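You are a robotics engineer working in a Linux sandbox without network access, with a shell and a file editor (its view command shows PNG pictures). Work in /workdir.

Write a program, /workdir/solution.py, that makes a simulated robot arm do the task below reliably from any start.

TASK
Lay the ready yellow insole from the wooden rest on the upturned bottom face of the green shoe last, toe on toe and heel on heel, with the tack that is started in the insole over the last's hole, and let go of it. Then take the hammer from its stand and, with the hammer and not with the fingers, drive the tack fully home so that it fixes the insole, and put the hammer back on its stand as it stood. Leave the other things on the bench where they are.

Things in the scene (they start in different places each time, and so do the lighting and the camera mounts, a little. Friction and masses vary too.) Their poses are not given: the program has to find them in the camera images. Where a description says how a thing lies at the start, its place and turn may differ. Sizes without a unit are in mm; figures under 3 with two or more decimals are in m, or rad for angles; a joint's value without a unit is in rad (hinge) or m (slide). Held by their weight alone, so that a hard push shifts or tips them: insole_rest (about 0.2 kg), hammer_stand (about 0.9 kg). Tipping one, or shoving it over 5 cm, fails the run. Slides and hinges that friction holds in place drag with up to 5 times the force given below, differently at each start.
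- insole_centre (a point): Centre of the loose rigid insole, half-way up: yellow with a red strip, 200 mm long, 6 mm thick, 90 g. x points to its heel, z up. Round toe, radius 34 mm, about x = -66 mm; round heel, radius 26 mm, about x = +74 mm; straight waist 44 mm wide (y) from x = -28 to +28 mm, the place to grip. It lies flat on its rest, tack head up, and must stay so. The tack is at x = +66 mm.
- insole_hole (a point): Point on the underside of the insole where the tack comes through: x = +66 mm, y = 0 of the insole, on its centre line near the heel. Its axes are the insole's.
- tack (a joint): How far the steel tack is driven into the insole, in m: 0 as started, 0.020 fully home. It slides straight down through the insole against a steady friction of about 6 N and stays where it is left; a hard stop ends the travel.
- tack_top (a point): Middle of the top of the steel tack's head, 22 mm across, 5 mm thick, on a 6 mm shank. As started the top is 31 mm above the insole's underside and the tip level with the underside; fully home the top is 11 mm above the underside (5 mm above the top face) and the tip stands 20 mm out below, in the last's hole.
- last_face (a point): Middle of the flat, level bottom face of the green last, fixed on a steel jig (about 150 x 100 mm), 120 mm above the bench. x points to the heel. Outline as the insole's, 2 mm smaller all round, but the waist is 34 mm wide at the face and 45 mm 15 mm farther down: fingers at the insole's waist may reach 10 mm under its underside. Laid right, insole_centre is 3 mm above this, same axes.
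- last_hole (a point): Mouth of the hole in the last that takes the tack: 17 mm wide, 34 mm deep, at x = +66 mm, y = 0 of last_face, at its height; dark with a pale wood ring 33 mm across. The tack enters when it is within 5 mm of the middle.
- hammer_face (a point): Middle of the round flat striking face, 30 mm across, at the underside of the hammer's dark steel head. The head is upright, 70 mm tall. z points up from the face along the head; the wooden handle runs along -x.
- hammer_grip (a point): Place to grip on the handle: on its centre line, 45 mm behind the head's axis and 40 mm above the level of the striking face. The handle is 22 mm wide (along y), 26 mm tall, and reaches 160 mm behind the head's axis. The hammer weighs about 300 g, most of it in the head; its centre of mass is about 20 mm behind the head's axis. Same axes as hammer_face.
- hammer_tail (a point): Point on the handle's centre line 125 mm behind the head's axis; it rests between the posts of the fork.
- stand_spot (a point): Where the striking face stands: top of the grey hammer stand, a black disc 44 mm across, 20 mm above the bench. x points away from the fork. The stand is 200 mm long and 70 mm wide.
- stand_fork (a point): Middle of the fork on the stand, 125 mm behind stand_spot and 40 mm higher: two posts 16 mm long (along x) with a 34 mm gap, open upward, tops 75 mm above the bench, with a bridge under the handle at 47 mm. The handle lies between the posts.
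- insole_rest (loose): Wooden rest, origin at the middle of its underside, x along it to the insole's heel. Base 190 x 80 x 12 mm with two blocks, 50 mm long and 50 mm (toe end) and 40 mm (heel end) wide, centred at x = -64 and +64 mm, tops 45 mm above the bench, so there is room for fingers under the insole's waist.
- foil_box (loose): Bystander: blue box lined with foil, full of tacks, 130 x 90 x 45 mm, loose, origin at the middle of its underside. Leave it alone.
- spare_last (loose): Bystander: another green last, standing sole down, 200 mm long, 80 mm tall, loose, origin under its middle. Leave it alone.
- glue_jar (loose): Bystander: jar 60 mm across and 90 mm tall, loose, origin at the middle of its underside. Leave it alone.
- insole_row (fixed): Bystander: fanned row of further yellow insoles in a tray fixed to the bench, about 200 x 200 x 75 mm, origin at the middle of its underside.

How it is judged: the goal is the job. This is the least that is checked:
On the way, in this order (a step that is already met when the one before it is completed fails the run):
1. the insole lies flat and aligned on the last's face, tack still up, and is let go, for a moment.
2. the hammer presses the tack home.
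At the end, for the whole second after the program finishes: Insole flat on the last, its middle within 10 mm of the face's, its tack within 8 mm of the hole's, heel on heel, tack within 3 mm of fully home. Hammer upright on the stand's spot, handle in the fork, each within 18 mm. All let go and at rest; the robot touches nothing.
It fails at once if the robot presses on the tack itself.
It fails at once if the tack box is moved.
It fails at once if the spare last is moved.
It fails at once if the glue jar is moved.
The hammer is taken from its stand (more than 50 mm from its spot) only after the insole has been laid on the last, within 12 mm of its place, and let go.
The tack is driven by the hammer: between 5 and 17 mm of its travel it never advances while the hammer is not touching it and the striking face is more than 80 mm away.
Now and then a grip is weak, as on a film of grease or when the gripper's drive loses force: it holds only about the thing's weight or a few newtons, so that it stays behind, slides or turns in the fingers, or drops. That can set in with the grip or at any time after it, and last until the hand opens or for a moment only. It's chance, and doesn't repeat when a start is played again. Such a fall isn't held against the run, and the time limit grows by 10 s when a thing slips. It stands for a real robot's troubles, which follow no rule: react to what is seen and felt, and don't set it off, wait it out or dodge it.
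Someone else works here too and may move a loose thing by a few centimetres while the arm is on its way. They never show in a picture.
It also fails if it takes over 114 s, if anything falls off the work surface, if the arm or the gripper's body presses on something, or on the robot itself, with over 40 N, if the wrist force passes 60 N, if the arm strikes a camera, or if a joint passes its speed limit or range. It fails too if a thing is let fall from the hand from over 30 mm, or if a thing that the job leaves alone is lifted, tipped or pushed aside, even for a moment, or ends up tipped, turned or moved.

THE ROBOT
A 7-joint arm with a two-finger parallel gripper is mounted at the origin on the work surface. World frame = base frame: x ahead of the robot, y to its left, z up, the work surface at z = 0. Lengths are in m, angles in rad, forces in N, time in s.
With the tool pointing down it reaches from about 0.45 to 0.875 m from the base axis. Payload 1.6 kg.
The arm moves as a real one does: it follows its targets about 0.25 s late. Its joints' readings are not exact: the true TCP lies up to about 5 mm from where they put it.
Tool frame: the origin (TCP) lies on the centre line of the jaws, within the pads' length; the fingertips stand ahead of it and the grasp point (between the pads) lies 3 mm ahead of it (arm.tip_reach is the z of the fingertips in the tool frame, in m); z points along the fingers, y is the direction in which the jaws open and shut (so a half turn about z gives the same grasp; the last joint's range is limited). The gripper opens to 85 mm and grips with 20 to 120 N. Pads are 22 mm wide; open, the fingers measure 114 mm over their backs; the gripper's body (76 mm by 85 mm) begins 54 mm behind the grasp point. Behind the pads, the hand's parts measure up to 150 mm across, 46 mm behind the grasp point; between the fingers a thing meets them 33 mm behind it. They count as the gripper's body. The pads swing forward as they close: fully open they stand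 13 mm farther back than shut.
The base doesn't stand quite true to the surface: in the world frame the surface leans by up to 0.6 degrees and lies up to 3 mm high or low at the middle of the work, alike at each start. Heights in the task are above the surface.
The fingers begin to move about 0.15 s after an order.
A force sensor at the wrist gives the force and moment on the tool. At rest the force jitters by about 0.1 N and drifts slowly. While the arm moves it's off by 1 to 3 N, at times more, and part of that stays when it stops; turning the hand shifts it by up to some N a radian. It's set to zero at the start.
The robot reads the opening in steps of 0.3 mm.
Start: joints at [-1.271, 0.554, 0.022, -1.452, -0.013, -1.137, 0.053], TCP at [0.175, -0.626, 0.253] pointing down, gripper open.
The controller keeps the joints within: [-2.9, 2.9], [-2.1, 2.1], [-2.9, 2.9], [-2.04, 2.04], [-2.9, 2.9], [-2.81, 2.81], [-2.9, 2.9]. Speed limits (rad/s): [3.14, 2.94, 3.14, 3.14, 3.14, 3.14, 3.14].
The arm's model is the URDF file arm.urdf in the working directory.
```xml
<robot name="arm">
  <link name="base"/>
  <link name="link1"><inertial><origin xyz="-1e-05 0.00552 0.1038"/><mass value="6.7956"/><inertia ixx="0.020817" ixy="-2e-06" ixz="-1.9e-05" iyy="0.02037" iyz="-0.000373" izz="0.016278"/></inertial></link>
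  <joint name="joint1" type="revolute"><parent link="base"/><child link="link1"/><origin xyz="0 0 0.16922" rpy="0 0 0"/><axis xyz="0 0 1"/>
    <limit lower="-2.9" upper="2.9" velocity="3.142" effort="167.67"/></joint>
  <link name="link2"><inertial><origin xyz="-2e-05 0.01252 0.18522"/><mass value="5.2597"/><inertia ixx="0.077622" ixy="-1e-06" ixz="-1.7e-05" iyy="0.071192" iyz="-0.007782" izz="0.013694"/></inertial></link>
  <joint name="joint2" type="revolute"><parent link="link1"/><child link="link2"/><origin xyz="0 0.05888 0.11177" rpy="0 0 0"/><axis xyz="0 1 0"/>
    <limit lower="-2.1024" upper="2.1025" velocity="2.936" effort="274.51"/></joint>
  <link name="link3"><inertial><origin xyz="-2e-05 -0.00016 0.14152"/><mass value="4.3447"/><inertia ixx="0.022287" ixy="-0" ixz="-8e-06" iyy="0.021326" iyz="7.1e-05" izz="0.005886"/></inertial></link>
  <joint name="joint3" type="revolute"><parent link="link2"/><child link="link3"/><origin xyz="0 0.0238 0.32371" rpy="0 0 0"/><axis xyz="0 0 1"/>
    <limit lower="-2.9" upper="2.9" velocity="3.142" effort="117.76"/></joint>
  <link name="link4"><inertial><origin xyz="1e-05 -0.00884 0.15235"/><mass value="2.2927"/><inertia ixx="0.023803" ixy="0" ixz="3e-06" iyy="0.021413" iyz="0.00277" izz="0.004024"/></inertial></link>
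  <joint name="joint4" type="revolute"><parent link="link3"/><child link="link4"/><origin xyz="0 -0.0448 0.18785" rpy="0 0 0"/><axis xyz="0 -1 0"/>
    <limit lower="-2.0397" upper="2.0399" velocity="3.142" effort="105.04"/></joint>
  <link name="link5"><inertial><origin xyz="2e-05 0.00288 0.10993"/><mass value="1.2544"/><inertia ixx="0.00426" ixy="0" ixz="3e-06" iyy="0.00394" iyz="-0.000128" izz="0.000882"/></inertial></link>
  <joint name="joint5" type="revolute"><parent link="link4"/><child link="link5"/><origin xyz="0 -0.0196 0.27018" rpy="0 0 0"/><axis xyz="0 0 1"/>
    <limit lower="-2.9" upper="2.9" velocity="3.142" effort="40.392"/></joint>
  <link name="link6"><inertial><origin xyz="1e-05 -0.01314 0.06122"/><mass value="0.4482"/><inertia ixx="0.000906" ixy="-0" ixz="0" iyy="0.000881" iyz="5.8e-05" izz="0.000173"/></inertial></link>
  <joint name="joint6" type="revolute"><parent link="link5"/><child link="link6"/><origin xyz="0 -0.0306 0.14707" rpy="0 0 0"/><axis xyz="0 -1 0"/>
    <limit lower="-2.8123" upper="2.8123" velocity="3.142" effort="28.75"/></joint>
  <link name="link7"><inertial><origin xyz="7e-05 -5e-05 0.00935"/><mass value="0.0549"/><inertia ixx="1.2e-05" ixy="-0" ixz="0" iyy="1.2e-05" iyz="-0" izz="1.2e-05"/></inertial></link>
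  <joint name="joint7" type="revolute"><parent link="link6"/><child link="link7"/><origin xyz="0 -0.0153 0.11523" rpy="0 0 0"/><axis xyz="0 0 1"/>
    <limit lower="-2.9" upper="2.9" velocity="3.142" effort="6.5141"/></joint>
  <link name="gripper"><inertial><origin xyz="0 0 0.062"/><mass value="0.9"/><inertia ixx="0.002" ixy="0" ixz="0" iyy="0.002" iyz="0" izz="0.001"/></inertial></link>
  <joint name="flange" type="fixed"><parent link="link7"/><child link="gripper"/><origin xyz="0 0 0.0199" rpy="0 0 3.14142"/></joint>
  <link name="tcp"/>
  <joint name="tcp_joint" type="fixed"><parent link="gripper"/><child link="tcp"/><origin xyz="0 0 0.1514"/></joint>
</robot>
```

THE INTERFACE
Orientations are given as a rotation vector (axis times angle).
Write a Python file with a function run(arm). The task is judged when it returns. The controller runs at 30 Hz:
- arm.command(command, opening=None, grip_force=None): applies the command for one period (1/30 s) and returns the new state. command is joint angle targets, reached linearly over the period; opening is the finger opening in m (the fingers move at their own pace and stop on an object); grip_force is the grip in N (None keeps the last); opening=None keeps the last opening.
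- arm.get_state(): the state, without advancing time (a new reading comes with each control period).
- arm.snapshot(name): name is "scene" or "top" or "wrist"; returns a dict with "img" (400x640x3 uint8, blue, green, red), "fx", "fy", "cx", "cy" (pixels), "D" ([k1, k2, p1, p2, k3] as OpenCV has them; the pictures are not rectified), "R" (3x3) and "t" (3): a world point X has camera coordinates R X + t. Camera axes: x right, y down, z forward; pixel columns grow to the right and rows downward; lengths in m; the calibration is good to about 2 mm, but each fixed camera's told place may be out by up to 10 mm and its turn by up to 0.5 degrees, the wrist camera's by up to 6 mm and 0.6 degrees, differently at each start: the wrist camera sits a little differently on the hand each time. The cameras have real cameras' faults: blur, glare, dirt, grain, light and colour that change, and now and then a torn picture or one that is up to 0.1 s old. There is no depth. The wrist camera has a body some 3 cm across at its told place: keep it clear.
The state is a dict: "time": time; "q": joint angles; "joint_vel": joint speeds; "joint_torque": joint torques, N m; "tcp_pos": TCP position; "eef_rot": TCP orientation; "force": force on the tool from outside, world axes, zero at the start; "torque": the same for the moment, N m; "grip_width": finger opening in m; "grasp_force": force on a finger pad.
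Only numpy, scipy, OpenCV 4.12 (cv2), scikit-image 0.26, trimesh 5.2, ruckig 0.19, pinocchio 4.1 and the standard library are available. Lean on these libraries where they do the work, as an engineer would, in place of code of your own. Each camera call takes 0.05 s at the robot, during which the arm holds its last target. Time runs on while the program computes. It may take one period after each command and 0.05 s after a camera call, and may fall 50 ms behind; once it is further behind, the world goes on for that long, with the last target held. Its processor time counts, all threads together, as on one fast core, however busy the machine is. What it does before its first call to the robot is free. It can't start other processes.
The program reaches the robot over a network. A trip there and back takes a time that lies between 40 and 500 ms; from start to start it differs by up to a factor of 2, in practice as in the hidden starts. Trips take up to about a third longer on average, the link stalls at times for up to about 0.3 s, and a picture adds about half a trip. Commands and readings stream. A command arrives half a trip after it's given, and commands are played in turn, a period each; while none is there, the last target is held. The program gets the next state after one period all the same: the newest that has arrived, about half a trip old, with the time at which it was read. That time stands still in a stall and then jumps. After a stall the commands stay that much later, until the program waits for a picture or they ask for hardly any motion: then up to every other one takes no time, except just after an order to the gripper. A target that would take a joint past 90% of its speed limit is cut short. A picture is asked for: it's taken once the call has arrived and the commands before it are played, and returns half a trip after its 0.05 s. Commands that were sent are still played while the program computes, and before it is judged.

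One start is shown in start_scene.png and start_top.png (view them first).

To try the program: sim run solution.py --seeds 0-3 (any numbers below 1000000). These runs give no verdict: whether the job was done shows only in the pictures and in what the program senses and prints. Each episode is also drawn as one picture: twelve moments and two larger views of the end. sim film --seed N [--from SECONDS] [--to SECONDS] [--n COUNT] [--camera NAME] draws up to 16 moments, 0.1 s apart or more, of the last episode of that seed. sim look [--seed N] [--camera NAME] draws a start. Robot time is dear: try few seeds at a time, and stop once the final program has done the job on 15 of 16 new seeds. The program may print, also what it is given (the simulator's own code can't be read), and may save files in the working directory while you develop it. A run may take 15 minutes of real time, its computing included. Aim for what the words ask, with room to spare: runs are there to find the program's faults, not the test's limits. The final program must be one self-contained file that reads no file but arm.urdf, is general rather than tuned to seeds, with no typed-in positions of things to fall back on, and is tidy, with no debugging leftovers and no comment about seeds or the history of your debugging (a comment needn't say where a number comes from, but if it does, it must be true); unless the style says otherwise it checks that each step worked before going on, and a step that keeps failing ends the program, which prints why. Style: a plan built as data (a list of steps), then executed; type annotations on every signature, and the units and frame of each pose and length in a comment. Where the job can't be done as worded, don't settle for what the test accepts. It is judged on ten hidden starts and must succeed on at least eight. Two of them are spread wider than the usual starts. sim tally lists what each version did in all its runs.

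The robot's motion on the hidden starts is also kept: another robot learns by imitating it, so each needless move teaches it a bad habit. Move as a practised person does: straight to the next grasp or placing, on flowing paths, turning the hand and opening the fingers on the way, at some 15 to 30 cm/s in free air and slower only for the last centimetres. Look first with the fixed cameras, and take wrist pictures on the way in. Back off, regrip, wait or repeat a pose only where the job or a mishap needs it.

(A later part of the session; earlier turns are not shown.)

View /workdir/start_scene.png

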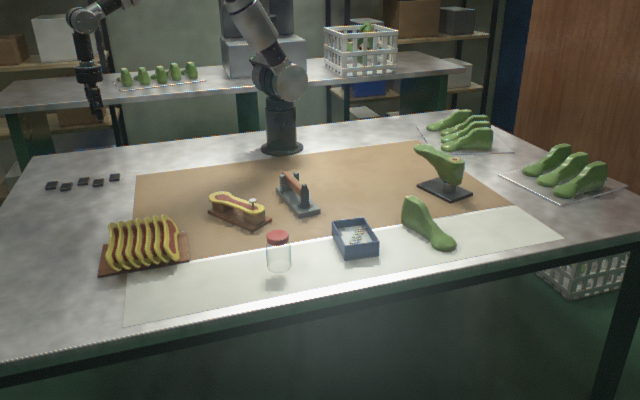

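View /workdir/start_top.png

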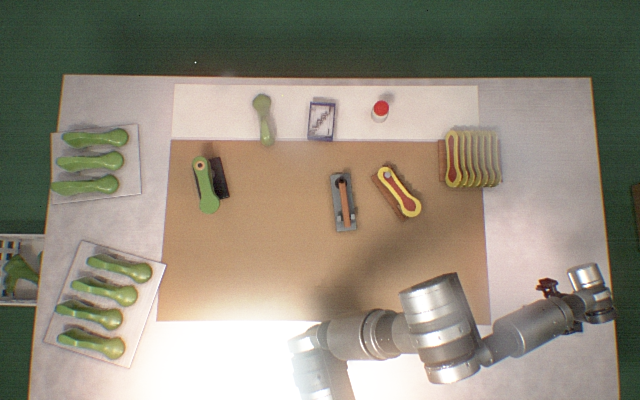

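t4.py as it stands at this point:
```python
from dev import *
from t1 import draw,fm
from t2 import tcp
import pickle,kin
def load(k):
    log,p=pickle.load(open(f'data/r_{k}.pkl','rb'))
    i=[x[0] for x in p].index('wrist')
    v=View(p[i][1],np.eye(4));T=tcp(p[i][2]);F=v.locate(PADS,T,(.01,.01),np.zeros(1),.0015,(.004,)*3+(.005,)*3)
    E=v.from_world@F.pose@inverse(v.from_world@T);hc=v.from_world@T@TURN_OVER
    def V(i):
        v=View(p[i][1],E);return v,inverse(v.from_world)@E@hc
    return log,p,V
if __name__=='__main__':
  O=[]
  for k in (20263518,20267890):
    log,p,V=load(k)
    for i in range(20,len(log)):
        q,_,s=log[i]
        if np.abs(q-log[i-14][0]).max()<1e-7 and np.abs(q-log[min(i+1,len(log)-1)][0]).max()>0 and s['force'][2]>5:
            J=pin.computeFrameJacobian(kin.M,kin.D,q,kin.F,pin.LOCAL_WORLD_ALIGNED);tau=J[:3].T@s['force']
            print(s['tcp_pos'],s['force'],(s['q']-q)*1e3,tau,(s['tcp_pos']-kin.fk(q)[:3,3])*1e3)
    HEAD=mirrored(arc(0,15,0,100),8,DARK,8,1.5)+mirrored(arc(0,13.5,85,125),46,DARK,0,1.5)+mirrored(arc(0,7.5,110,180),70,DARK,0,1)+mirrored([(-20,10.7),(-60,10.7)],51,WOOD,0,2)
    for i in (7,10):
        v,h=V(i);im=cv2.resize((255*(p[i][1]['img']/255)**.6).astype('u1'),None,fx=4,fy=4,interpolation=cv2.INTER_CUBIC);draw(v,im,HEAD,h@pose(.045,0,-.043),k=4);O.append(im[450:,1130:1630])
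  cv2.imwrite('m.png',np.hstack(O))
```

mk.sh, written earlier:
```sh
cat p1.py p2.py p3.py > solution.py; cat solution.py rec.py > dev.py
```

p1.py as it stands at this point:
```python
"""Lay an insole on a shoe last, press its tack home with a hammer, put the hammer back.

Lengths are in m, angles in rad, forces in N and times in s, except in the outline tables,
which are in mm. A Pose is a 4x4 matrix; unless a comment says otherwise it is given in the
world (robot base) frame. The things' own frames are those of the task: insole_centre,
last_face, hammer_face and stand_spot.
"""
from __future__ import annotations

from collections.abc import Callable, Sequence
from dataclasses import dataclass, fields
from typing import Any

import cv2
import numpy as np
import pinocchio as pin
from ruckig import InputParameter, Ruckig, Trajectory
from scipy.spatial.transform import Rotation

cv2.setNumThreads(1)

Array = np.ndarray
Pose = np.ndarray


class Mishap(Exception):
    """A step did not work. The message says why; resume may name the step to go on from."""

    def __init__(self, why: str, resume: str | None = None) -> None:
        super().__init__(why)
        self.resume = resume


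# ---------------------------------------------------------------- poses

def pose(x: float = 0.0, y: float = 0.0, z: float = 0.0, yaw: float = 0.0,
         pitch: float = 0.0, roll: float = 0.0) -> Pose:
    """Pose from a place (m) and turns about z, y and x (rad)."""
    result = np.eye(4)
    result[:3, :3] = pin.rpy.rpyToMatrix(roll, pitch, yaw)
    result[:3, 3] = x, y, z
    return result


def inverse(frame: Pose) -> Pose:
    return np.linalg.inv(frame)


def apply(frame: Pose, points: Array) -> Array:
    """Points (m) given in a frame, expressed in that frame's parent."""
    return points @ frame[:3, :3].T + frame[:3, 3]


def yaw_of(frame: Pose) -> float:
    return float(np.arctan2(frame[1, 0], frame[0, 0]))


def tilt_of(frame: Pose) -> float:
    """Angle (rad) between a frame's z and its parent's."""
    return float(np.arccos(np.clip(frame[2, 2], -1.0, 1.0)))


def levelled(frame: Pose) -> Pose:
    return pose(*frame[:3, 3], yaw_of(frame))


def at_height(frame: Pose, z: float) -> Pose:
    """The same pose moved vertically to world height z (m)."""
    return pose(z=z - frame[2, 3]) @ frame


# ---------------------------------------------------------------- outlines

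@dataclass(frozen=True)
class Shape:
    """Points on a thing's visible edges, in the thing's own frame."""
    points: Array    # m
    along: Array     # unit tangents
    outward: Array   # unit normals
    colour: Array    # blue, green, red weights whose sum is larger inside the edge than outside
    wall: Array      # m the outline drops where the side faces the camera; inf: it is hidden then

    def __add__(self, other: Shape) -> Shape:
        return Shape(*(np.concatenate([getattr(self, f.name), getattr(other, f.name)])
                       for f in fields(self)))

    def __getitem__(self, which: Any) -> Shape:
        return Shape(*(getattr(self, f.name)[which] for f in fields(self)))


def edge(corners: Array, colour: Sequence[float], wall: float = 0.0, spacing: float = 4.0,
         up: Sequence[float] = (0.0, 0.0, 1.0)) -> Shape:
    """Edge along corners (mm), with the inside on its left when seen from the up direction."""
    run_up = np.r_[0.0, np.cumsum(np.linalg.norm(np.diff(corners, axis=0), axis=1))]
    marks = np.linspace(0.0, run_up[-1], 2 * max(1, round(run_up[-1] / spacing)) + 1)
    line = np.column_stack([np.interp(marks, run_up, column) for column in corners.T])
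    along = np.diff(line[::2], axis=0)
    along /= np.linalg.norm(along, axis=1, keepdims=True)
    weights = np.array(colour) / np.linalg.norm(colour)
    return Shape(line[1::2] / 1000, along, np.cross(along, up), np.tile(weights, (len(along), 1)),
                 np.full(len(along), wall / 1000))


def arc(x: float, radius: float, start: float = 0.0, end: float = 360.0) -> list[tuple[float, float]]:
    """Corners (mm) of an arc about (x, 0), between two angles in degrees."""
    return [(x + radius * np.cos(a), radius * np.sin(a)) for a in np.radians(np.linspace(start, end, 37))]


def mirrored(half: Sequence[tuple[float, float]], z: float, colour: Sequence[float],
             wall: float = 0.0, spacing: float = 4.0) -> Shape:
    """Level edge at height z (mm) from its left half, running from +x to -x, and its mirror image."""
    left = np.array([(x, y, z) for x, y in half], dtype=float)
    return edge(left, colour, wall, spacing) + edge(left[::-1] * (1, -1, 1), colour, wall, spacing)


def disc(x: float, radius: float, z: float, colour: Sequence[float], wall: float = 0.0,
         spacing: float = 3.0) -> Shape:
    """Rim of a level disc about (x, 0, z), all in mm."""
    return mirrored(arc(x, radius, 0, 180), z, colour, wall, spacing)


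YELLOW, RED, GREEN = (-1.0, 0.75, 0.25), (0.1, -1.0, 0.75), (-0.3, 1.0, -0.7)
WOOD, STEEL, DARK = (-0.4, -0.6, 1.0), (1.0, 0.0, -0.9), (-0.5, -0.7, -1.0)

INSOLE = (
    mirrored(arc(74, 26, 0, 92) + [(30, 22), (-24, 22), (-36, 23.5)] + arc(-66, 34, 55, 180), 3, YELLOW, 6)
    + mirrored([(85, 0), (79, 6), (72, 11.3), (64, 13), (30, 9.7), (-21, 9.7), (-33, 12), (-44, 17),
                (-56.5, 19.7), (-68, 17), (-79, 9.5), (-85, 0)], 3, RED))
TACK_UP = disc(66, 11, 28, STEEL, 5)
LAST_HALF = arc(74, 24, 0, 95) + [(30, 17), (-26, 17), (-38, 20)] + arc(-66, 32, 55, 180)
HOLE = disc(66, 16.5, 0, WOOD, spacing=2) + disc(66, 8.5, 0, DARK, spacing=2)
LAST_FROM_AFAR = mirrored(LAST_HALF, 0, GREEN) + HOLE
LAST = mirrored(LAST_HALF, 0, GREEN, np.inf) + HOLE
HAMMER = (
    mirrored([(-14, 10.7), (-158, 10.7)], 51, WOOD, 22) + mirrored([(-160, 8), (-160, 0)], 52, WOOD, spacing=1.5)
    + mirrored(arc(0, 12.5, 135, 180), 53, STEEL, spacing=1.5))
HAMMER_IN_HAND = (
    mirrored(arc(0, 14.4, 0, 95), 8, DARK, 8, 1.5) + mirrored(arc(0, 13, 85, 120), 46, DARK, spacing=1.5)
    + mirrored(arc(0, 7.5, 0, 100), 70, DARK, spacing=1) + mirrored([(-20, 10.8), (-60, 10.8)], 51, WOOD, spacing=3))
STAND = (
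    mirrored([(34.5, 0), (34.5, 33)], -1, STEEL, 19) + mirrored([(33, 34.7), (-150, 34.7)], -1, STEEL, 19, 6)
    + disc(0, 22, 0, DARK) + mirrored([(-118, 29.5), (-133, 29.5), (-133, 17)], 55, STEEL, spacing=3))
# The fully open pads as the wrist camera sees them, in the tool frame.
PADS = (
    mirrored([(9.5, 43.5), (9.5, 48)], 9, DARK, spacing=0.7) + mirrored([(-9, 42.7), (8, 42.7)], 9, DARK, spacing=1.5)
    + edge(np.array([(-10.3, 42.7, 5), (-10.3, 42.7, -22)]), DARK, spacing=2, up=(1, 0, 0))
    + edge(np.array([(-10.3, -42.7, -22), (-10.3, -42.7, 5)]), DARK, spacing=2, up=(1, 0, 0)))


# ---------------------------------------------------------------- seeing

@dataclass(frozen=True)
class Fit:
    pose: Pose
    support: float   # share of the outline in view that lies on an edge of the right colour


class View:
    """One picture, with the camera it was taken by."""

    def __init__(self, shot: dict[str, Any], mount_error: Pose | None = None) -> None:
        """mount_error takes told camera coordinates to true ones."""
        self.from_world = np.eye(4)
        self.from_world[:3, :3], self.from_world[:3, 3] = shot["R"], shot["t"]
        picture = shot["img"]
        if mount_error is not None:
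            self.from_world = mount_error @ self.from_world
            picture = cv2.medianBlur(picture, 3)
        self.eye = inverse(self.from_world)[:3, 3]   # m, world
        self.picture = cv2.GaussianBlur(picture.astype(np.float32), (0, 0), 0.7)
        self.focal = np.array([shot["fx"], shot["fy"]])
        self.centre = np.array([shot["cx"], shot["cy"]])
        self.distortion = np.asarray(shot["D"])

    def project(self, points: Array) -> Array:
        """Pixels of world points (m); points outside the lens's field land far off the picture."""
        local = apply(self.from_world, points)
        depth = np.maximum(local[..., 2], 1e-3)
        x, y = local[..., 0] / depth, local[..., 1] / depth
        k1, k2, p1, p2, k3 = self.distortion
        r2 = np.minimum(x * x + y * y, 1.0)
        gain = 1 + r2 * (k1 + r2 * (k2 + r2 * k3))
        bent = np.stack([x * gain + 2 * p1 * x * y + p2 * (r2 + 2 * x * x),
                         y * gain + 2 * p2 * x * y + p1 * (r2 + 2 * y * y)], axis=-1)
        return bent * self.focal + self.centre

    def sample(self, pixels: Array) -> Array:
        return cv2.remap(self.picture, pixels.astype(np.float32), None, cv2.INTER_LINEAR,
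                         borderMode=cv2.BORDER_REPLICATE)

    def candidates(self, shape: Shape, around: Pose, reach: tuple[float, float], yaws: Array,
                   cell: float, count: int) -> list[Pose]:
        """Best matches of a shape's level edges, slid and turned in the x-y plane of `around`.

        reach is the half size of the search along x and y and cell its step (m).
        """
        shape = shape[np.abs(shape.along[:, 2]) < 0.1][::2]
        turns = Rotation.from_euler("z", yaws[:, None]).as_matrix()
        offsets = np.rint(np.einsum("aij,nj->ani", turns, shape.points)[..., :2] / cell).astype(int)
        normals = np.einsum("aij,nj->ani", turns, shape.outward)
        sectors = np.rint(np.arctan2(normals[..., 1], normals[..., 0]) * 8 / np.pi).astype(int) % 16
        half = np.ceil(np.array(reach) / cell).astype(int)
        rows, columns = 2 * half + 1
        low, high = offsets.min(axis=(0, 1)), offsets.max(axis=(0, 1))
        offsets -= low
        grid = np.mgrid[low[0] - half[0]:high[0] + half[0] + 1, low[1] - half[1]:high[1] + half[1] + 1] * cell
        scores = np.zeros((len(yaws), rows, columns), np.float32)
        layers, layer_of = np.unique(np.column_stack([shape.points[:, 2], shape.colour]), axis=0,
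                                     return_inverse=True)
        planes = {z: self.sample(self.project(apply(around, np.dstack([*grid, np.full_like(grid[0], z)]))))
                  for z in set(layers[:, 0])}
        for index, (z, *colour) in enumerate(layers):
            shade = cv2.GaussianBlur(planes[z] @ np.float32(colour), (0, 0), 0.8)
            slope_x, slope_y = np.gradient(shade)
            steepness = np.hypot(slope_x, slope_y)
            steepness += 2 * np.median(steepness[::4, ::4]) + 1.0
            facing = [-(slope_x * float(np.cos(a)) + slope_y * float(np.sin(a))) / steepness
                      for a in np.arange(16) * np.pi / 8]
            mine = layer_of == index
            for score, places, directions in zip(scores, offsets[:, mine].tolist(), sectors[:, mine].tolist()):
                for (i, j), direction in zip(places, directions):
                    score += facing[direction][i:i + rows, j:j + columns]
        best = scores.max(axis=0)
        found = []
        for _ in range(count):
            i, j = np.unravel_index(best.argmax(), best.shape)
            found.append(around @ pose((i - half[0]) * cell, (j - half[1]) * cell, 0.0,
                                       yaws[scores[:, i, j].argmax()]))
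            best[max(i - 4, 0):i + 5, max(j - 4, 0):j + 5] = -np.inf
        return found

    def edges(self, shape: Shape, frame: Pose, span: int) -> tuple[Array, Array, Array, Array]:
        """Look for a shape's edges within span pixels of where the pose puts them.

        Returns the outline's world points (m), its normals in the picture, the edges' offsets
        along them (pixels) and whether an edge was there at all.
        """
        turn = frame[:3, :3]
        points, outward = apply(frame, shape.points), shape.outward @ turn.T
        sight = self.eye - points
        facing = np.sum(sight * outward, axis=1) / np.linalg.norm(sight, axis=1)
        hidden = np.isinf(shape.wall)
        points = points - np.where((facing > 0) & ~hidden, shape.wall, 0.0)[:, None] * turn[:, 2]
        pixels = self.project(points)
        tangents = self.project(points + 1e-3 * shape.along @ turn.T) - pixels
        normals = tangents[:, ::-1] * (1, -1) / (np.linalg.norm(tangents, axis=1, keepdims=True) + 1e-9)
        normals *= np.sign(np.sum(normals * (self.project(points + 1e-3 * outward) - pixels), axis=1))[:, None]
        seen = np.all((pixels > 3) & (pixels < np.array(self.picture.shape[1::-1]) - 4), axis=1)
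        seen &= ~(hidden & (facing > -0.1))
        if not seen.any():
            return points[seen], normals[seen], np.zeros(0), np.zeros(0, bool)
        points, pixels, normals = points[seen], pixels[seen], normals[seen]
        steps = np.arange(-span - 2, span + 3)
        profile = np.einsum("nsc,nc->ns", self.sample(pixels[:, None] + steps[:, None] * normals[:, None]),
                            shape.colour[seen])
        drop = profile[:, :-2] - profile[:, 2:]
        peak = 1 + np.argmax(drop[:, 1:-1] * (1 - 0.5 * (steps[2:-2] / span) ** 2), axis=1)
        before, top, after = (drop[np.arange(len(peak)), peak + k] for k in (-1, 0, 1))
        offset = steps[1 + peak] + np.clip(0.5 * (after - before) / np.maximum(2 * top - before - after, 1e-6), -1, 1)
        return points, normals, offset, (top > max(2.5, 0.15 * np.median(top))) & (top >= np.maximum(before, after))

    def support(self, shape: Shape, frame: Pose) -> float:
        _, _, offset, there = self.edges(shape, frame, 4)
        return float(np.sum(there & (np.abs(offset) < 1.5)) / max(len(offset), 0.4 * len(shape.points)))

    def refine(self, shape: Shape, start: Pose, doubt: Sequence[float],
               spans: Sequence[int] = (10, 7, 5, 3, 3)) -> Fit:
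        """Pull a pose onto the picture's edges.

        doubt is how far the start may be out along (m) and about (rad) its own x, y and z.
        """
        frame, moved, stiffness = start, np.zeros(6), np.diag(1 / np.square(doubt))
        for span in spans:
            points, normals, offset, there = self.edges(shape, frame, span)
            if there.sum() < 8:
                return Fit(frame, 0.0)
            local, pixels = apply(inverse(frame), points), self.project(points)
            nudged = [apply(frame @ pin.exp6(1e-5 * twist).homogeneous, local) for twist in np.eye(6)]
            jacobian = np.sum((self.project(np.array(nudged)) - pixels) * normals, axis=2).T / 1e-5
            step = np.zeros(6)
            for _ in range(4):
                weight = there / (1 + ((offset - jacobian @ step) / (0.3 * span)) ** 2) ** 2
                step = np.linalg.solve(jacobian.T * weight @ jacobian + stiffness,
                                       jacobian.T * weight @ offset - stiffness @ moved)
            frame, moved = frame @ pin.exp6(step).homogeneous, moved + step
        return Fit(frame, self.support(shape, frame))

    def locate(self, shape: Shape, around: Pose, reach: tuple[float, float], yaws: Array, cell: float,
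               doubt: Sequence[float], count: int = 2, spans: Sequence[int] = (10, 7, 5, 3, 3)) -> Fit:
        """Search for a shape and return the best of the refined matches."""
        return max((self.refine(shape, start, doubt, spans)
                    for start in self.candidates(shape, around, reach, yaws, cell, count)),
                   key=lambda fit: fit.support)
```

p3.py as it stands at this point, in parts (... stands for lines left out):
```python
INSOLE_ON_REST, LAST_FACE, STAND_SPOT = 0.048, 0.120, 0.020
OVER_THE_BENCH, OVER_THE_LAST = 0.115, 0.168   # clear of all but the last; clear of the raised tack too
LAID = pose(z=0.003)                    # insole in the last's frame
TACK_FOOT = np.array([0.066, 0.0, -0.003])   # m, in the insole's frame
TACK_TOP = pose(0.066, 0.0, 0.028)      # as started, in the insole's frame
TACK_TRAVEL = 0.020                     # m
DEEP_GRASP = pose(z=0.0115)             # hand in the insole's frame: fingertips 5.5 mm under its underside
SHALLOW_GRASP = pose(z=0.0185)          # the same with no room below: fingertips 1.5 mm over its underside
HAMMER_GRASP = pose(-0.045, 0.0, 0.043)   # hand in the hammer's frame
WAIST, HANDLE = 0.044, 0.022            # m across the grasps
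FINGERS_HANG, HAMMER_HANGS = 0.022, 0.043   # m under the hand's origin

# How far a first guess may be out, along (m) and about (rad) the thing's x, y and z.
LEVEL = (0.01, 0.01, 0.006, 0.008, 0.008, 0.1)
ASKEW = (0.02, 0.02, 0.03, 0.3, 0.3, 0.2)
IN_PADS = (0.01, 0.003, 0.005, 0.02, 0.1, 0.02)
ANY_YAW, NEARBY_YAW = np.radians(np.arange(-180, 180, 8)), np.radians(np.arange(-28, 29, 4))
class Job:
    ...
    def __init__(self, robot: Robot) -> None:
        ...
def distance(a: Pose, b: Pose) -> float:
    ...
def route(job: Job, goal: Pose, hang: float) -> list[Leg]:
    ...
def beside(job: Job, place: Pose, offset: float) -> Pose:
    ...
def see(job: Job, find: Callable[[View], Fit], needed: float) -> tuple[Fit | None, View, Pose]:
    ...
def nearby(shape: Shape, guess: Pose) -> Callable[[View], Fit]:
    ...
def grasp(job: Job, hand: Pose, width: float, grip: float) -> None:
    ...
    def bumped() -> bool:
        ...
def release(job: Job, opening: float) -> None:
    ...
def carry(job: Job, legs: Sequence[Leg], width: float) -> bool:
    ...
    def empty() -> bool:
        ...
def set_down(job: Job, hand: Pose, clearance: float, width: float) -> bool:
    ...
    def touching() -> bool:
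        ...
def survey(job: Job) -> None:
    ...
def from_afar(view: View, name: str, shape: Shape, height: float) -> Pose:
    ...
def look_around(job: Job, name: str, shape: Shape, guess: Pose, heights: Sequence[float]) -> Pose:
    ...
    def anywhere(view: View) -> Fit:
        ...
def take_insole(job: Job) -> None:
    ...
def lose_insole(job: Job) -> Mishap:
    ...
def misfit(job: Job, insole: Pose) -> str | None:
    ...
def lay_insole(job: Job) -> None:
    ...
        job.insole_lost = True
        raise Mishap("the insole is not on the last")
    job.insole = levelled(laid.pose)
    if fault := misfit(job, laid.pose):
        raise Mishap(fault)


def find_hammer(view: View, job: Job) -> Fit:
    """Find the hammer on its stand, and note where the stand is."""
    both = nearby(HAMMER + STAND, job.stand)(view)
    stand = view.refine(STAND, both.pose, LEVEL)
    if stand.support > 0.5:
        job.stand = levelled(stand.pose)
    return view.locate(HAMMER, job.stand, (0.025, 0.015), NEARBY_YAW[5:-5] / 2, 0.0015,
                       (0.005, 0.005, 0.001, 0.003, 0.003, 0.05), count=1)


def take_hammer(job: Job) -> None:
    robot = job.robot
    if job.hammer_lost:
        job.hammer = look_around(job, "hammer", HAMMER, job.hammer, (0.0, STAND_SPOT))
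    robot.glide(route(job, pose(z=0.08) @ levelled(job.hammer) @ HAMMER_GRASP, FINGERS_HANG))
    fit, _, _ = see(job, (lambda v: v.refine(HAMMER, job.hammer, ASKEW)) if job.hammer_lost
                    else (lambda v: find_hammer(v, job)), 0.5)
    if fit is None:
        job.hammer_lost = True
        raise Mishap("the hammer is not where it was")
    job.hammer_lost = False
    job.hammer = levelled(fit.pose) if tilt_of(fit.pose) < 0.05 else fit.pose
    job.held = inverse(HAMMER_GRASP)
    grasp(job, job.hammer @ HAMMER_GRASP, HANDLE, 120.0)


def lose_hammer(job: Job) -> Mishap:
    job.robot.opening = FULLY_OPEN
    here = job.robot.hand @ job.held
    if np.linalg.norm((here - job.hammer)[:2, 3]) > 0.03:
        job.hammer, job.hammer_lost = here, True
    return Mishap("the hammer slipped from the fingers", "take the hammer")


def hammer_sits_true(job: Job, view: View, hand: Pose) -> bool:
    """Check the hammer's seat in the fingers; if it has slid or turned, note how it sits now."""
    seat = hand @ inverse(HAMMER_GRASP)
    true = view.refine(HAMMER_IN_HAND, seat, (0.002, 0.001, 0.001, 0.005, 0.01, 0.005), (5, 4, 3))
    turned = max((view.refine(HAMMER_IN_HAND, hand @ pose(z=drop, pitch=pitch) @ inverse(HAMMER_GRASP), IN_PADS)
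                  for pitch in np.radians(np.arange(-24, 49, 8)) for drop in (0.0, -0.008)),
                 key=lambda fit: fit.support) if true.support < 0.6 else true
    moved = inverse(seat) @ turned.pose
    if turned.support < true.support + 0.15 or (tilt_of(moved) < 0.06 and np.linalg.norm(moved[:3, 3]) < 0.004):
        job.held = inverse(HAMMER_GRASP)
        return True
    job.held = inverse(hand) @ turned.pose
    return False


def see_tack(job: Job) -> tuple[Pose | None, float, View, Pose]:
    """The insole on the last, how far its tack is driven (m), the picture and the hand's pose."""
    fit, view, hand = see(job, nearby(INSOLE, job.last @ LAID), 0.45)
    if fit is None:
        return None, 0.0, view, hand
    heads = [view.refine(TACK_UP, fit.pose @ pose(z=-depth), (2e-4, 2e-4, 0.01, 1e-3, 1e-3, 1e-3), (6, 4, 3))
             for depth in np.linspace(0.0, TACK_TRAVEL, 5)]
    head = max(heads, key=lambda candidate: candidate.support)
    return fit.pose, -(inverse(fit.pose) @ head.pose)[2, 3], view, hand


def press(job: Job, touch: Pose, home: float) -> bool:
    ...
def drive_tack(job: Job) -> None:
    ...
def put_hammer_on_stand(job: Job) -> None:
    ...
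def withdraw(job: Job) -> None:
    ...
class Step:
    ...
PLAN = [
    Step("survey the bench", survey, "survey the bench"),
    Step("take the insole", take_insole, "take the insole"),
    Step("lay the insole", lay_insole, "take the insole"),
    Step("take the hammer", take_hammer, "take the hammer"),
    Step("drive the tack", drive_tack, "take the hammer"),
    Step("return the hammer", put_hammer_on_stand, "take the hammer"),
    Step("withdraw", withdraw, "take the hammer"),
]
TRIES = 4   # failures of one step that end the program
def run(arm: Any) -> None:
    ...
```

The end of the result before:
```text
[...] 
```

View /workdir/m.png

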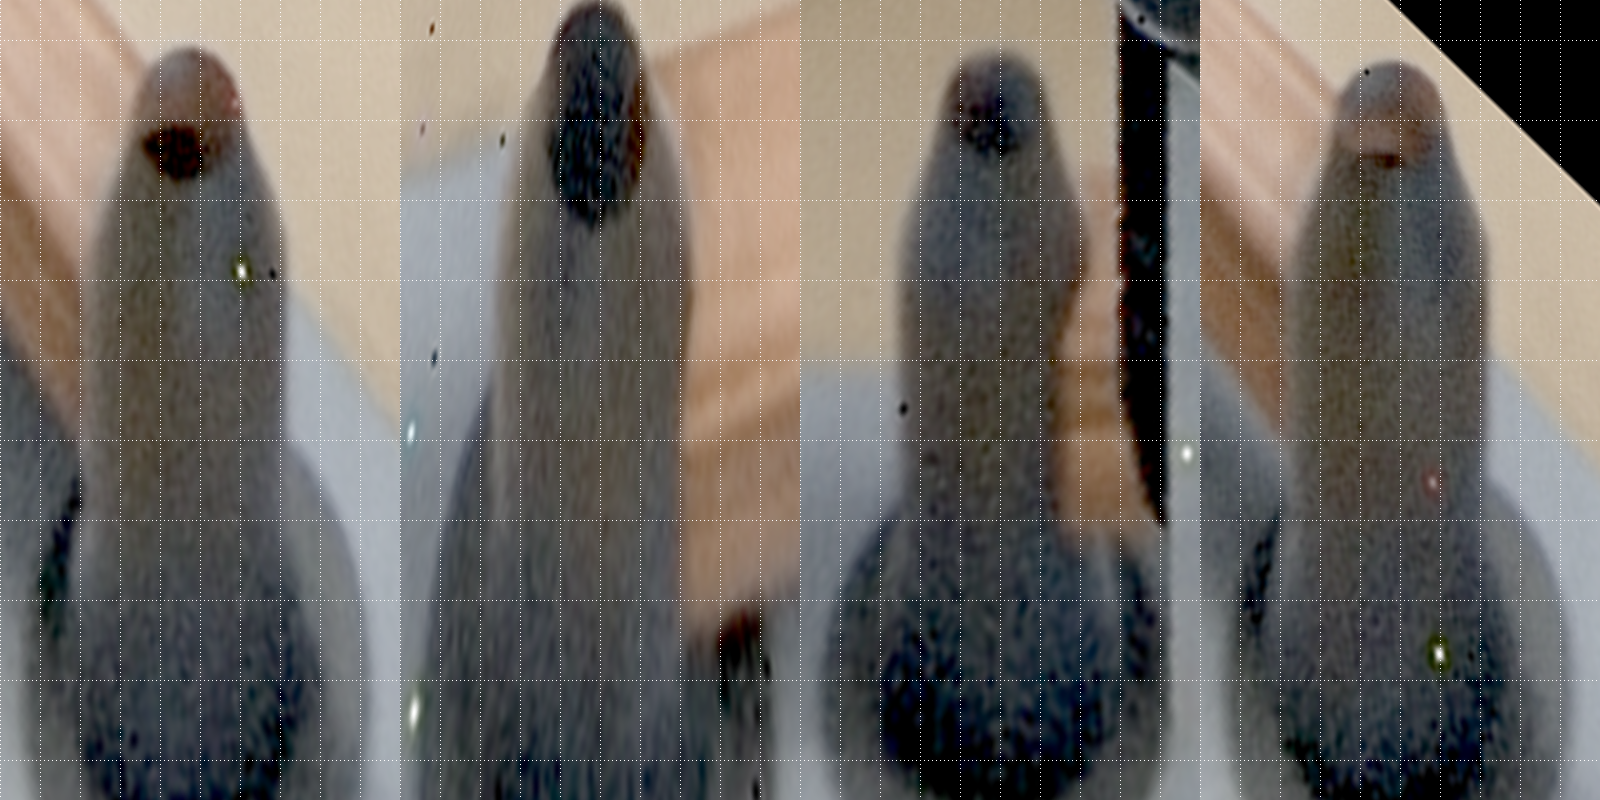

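```bash
cd /workdir; python - <<'E'
s=open('p1.py').read()
a=s.index('INSOLE = (');b=s.index('STAND = (')
s=s[:a]+'''INSOLE = (
    mirrored(arc(74, 25.8, 0, 92) + [(30, 22), (-24, 22), (-36, 23.9), (-44, 26.5), (-58, 32)]
             + arc(-66, 33.8, 88, 180), 3, YELLOW, 6)
    + mirrored([(85.2, 0), (79.5, 6.6), (72, 11.6), (64, 13.3), (30, 9.8), (-21, 9.7), (-33, 11.8), (-44, 16.8),
                (-56.5, 20.2), (-68.3, 17.7), (-79.4, 9.9), (-85.4, 0)], 3, RED))
TACK_UP = disc(66, 10.5, 27.5, STEEL, 4)
LAST_HALF = (arc(74, 23.6, 0, 95) + [(30, 17), (-26, 17.2), (-38, 20), (-58, 29.8)] + arc(-66, 32, 88, 180))
HOLE = disc(66, 16.5, 0, WOOD, spacing=2) + disc(66, 8, 0, DARK, spacing=2)
LAST_FROM_AFAR = mirrored(LAST_HALF, 0, GREEN) + HOLE
LAST = mirrored(LAST_HALF, 0, GREEN, np.inf) + HOLE
HANDLE = (mirrored([(-14, 10.8), (-158, 10.8)], 51, WOOD, 22)
          + mirrored([(-160, 8), (-160, 0)], 52, WOOD, spacing=1.5))
HANDLE_IN_PADS = mirrored([(-20, 10.8), (-60, 10.8)], 51, WOOD, spacing=3)
HEAD_RINGS = np.array([(0, 14.6), (8, 14.6)] + [(z, 12.5) for z in range(18, 55, 6)]
                      + [(58, 11.2), (62, 9.8), (66, 8.4), (70, 7.0)])   # height, radius
HEAD = functools.reduce(Shape.__add__, (disc(0, radius, z, DARK, spacing=1.5) for z, radius in HEAD_RINGS))
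'''+s[b:]
s=s.replace("from collections.abc","import functools\nfrom collections.abc")
s=s.replace('''# ---------------------------------------------------------------- seeing
''','''def head_outline(hammer: Pose, eye: Array) -> Shape:
    """The part of the hammer's head that forms its outline for a camera at eye (m, world)."""
    eye = apply(inverse(hammer), eye)
    heights, radii = HEAD_RINGS.T / 1000
    rays = HEAD.points - eye
    crossings = eye[:2] + rays[:, None, :2] * ((heights - eye[2]) / rays[:, 2:])[..., None]
    covered = (np.linalg.norm(crossings, axis=2) < radii - 1e-4).any(axis=1)
    at_handle = crossings[:, np.argmin(np.abs(heights - 0.053))]
    under_handle = (HEAD.points[:, 2] < 0.053) & (at_handle[:, 0] < 0) & (np.abs(at_handle[:, 1]) < 0.012)
    return HEAD[~covered & ~under_handle]


# ---------------------------------------------------------------- seeing
''')
open('p1.py','w').write(s)
s=open('p3.py').read()
s=s.replace("WAIST, HANDLE =","WAIST_WIDTH, HANDLE_WIDTH =")
import re
s=re.sub(r'\bHANDLE\b','HANDLE_WIDTH',s);s=re.sub(r'\bWAIST\b','WAIST_WIDTH',s);s=re.sub(r'\bHAMMER\b','HANDLE',s)
a=s.index('def find_hammer');b=s.index('def take_hammer')
s=s[:a]+'''def find_hammer(view: View, job: Job) -> Fit:
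    """Find the hammer on its stand, and note where the stand is."""
    stand = view.refine(STAND, nearby(HANDLE + STAND, job.stand)(view).pose, LEVEL)
    if stand.support > 0.5:
        job.stand = levelled(stand.pose)
    return max((view.refine(HANDLE + head_outline(start, view.eye), start, (0.003, 0.003, 3e-4, 0.002, 0.002, 0.05))
                for start in (job.stand @ pose(x) for x in (0.0, -0.006, 0.006, -0.012, 0.012))),
               key=lambda fit: fit.support - 5 * distance(fit.pose, job.stand))


'''+s[b:]
a=s.index('def hammer_sits_true');b=s.index('def see_tack')
s=s[:a]+'''def hammer_in_fingers(view: View, hand: Pose) -> Pose:
    """The hammer in the hand's frame: as it was gripped, unless the picture clearly shows otherwise."""
    def fit_from(seat: Pose, doubt: Sequence[float]) -> Fit:
        start = hand @ seat @ inverse(HAMMER_GRASP)
        return view.refine(HANDLE_IN_PADS + head_outline(start, view.eye), start, doubt, (10, 6, 4, 3))

    as_gripped = fit_from(pose(), (0.002, 5e-4, 3e-4, 0.002, 0.002, 0.002))
    if as_gripped.support < 0.6:
        slipped = max((fit_from(pose(x, 0.0, z, pitch=pitch), (0.005, 5e-4, 0.004, 0.002, 0.07, 0.002))
                       for pitch in np.radians(np.arange(-21, 43, 7)) for x in (-0.005, 0.005) for z in (0.0, -0.009)),
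                      key=lambda fit: fit.support)
        if slipped.support > max(0.55, as_gripped.support + 0.2):
            return inverse(hand) @ slipped.pose
    return inverse(HAMMER_GRASP)


'''+s[b:]
open('p3.py','w').write(s)
E
sh mk.sh
cat > t7.py <<'E'
from t4 import *
import dev,glob,types,sys
O=[];O2=[]
for k in sys.argv[1:] or (20263518,20267890,20764808,20746221,20754662,20739038):
    log,p,V=load(k);print(k)
    for i,x in enumerate(p):
        if x[0]!='wrist' or i<3:continue
        v,h=V(i);w=x[2]['grip_width']
        if .018<w<.024:
            st=h@inverse(HAMMER_GRASP);sh=HANDLE_IN_PADS+head_outline(st,v.eye);f=v.refine(sh,st,(0.002, 5e-4, 3e-4, 0.002, 0.002, 0.002),(10,6,4,3))
            r=hammer_in_fingers(v,h);print('  hand',i,fm(inverse(h)@f.pose),round(f.support,2),fm(r))
            im=cv2.resize(x[1]['img'],None,fx=2,fy=2);draw(v,im,HANDLE_IN_PADS+head_outline(h@r,v.eye),f.pose if tilt_of(r)==0 else h@r,k=2);O.append(im[220:720,580:820])
        elif w>.05 and .135<h[2,3]<.165:
            j=types.SimpleNamespace(stand=levelled(h)@pose(z=-.08)@inverse(HAMMER_GRASP));f=find_hammer(v,j)
            if f.support>.45 and v.support(STAND,j.stand)>.5:print('  stand',i,fm(j.stand),fm(inverse(j.stand)@f.pose),round(f.support,2))
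O=O[:32]
while len(O)%8:O.append(O[0]*0)
cv2.imwrite('m.png',np.vstack([np.hstack(O[i:i+8]) for i in range(0,len(O),8)]))
E
python t7.py
```

View /workdir/m.png

```text
20263518
  stand 5 [593.6 -58.5  21.5   0.    0.  -26.6] [ 2.2 -1.   0.  -0.   0.   0.9] 0.72
  hand 6 [ 44.8   0.3 -43.1   0.    0.    0. ] 0.45 [ 45.   0. -43.   0.  -0.   0.]
  hand 7 [ 44.1  -0.4 -43.1   0.    0.    0. ] 0.53 [ 45.   0. -43.   0.  -0.   0.]
  hand 8 [ 46.1   0.2 -43.1  -0.    0.    0. ] 0.44 [ 45.   0. -43.   0.  -0.   0.]
  hand 9 [ 44.3  -0.  -43.1  -0.    0.   -0. ] 0.47 [ 43.3  -0.6 -47.1   0.    1.5  -0. ]
  hand 10 [ 44.6   0.1 -43.1  -0.    0.1  -0. ] 0.65 [ 45.   0. -43.   0.  -0.   0.]
  stand 12 [593.4 -58.6  21.4   0.    0.  -26.6] [ 7.8 -1.8 -0.  -0.   0.   0.5] 0.69
20267890
  stand 5 [ 531.3 -297.4   18.5    0.     0.   -30.7] [ 2.3 -0.4 -0.1 -0.   0.  -0.1] 0.63
  hand 6 [ 45.5  -0.4 -43.    0.    0.   -0. ] 0.35 [ 45.   0. -43.   0.  -0.   0.]
  hand 7 [ 44.5  -0.1 -43.1  -0.    0.   -0. ] 0.52 [ 45.   0. -43.   0.  -0.   0.]
  hand 8 [ 45.5   0.2 -43.1  -0.    0.   -0. ] 0.43 [ 45.   0. -43.   0.  -0.   0.]
  hand 9 [ 44.1  -0.4 -43.2  -0.    0.1   0. ] 0.57 [ 45.   0. -43.   0.  -0.   0.]
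  hand 10 [ 44.3  -0.  -43.   -0.1   0.   -0. ] 0.53 [ 45.   0. -43.   0.  -0.   0.]
  stand 12 [ 531.3 -297.3   18.4    0.     0.   -30.5] [ 1.9 -0.7 -0.1 -0.   0.  -0.3] 0.53
20764808
  stand 9 [639.   63.4  22.5   0.    0.   -8.3] [ 0.9  0.5 -0.   0.   0.  -0.9] 0.57
  hand 10 [ 44.2   0.5 -43.1   0.    0.   -0. ] 0.4 [ 45.   0. -43.   0.  -0.   0.]
  hand 11 [ 44.    0.2 -43.2  -0.    0.   -0. ] 0.51 [ 45.   0. -43.   0.  -0.   0.]
  stand 12 [639.   63.3  22.5   0.    0.   -8.4] [ 0.8 -0.7  0.   0.   0.   0.9] 0.57
  hand 13 [ 44.    0.4 -43.1   0.    0.   -0. ] 0.36 [ 42.1  -0.6 -49.7   0.1  -1.   -0. ]
  hand 14 [ 43.9   0.2 -43.2   0.    0.    0. ] 0.55 [ 45.   0. -43.   0.  -0.   0.]
  stand 15 [639.1  63.3  22.2   0.    0.   -8.4] [-1.6 -0.4  0.1  0.   0.   0.1] 0.62
  hand 16 [ 44.    0.4 -43.1   0.    0.   -0. ] 0.41 [ 45.   0. -43.   0.  -0.   0.]
  hand 17 [ 44.    0.2 -43.2   0.    0.   -0. ] 0.57 [ 45.   0. -43.   0.  -0.   0.]
  stand 18 [639.1  63.3  22.4   0.    0.   -8.3] [-0.3 -0.8  0.   0.   0.   0.1] 0.56
  hand 19 [ 43.3   0.3 -43.2  -0.1   0.   -0. ] 0.4 [ 42.5  -0.5 -48.2   0.1  -0.5  -0. ]
  hand 20 [ 44.    0.2 -43.2   0.    0.1  -0. ] 0.51 [ 45.   0. -43.   0.  -0.   0.]
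20746221
  stand 5 [ 545.1 -295.8   18.4    0.     0.   -11.6] [ 7.4 -1.2 -0.  -0.  -0.   1. ] 0.71
  hand 6 [ 44.8   0.1 -43.1  -0.    0.   -0. ] 0.55 [ 45.   0. -43.   0.  -0.   0.]
  hand 7 [ 45.    0.1 -43.3  -0.    0.1  -0. ] 0.65 [ 45.   0. -43.   0.  -0.   0.]
  stand 8 [ 545.  -295.9   18.     0.     0.   -11.5] [ 2.4 -1.4  0.   0.  -0.   0.6] 0.61
  hand 9 [ 43.7   0.3 -43.   -0.    0.    0. ] 0.26 [ 34.1   0.  -42.4  -0.    1.   -0.1]
  hand 10 [ 43.    0.2 -43.   -0.   -0.    0. ] 0.23 [ 33.6   0.  -45.1  -0.1   2.5  -0. ]
  stand 11 [ 544.8 -295.8   18.2    0.     0.   -11.4] [-6.7 -3.7 -0.   0.   0.   0.5] 0.68
  hand 12 [ 46.    0.3 -43.1  -0.   -0.   -0. ] 0.14 [ 45.   0. -43.   0.  -0.   0.]
  hand 13 [ 45.5   0.2 -43.1  -0.   -0.   -0. ] 0.14 [ 45.   0. -43.   0.  -0.   0.]
  stand 14 [ 545.  -295.8   18.8    0.     0.   -11.4] [-2.2  1.   0.1 -0.  -0.   2.1] 0.71
  hand 15 [ 44.    0.3 -43.   -0.   -0.   -0. ] 0.17 [ 45.   0. -43.   0.  -0.   0.]
  hand 16 [ 44.2   0.5 -43.   -0.   -0.    0. ] 0.17 [ 45.   0. -43.   0.  -0.   0.]
20754662
  stand 5 [562.  239.   23.5   0.    0.  -24.4] [0.9 0.5 0.  0.  0.  0.4] 0.54
  hand 6 [ 44.2  -0.5 -42.9   0.   -0.    0. ] 0.18 [ 45.   0. -43.   0.  -0.   0.]
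  hand 7 [ 41.5  -0.  -43.    0.    0.    0. ] 0.13 [ 45.   0. -43.   0.  -0.   0.]
  stand 8 [562.1 239.   22.8   0.    0.  -24.4] [-8.6  3.7  0.   0.   0.   0.9] 0.53
  hand 9 [ 45.   -0.3 -43.    0.   -0.   -0. ] 0.23 [ 45.   0. -43.   0.  -0.   0.]
  hand 10 [ 45.2   0.5 -43.   -0.   -0.   -0. ] 0.11 [ 45.   0. -43.   0.  -0.   0.]
  stand 11 [562.1 238.9  22.7   0.    0.  -24.4] [-0.   1.1  0.1  0.  -0.  -0.9] 0.56
  hand 12 [ 44.9  -0.5 -43.    0.    0.    0. ] 0.15 [ 45.   0. -43.   0.  -0.   0.]
  hand 13 [ 43.3   0.3 -43.   -0.   -0.   -0. ] 0.09 [ 45.   0. -43.   0.  -0.   0.]
  stand 14 [562.  239.   22.9   0.    0.  -24.3] [ 7.8 -1.7  0.   0.   0.  -2.5] 0.46
  hand 16 [ 45.   -0.8 -43.    0.    0.    0. ] 0.17 [ 45.   0. -43.   0.  -0.   0.]
  hand 17 [ 45.1  -0.6 -43.1  -0.    0.   -0. ] 0.34 [ 45.   0. -43.   0.  -0.   0.]
20739038
  stand 5 [574.2 382.4  24.6   0.   -0.    5.5] [ 7.6 -0.7  0.   0.   0.  -0.7] 0.64
  hand 6 [ 44.9   0.3 -43.1  -0.   -0.   -0.1] 0.58 [ 45.   0. -43.   0.  -0.   0.]
  hand 7 [ 45.    0.3 -43.2  -0.    0.1  -0. ] 0.64 [ 45.   0. -43.   0.  -0.   0.]
  stand 8 [574.2 382.4  24.8   0.   -0.    5.6] [ 0.8  0.9  0.   0.   0.  -0.2] 0.66
  hand 9 [ 44.8   0.4 -43.2  -0.   -0.   -0.1] 0.58 [ 45.   0. -43.   0.  -0.   0.]
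  hand 10 [ 44.7   0.4 -43.3  -0.    0.   -0. ] 0.62 [ 45.   0. -43.   0.  -0.   0.]
  hand 11 [ 44.9   0.3 -43.2  -0.    0.   -0. ] 0.58 [ 45.   0. -43.   0.  -0.   0.]
  stand 12 [574.2 382.4  24.9   0.   -0.    5.5] [0.9 0.9 0.  0.  0.  0.1] 0.64
```

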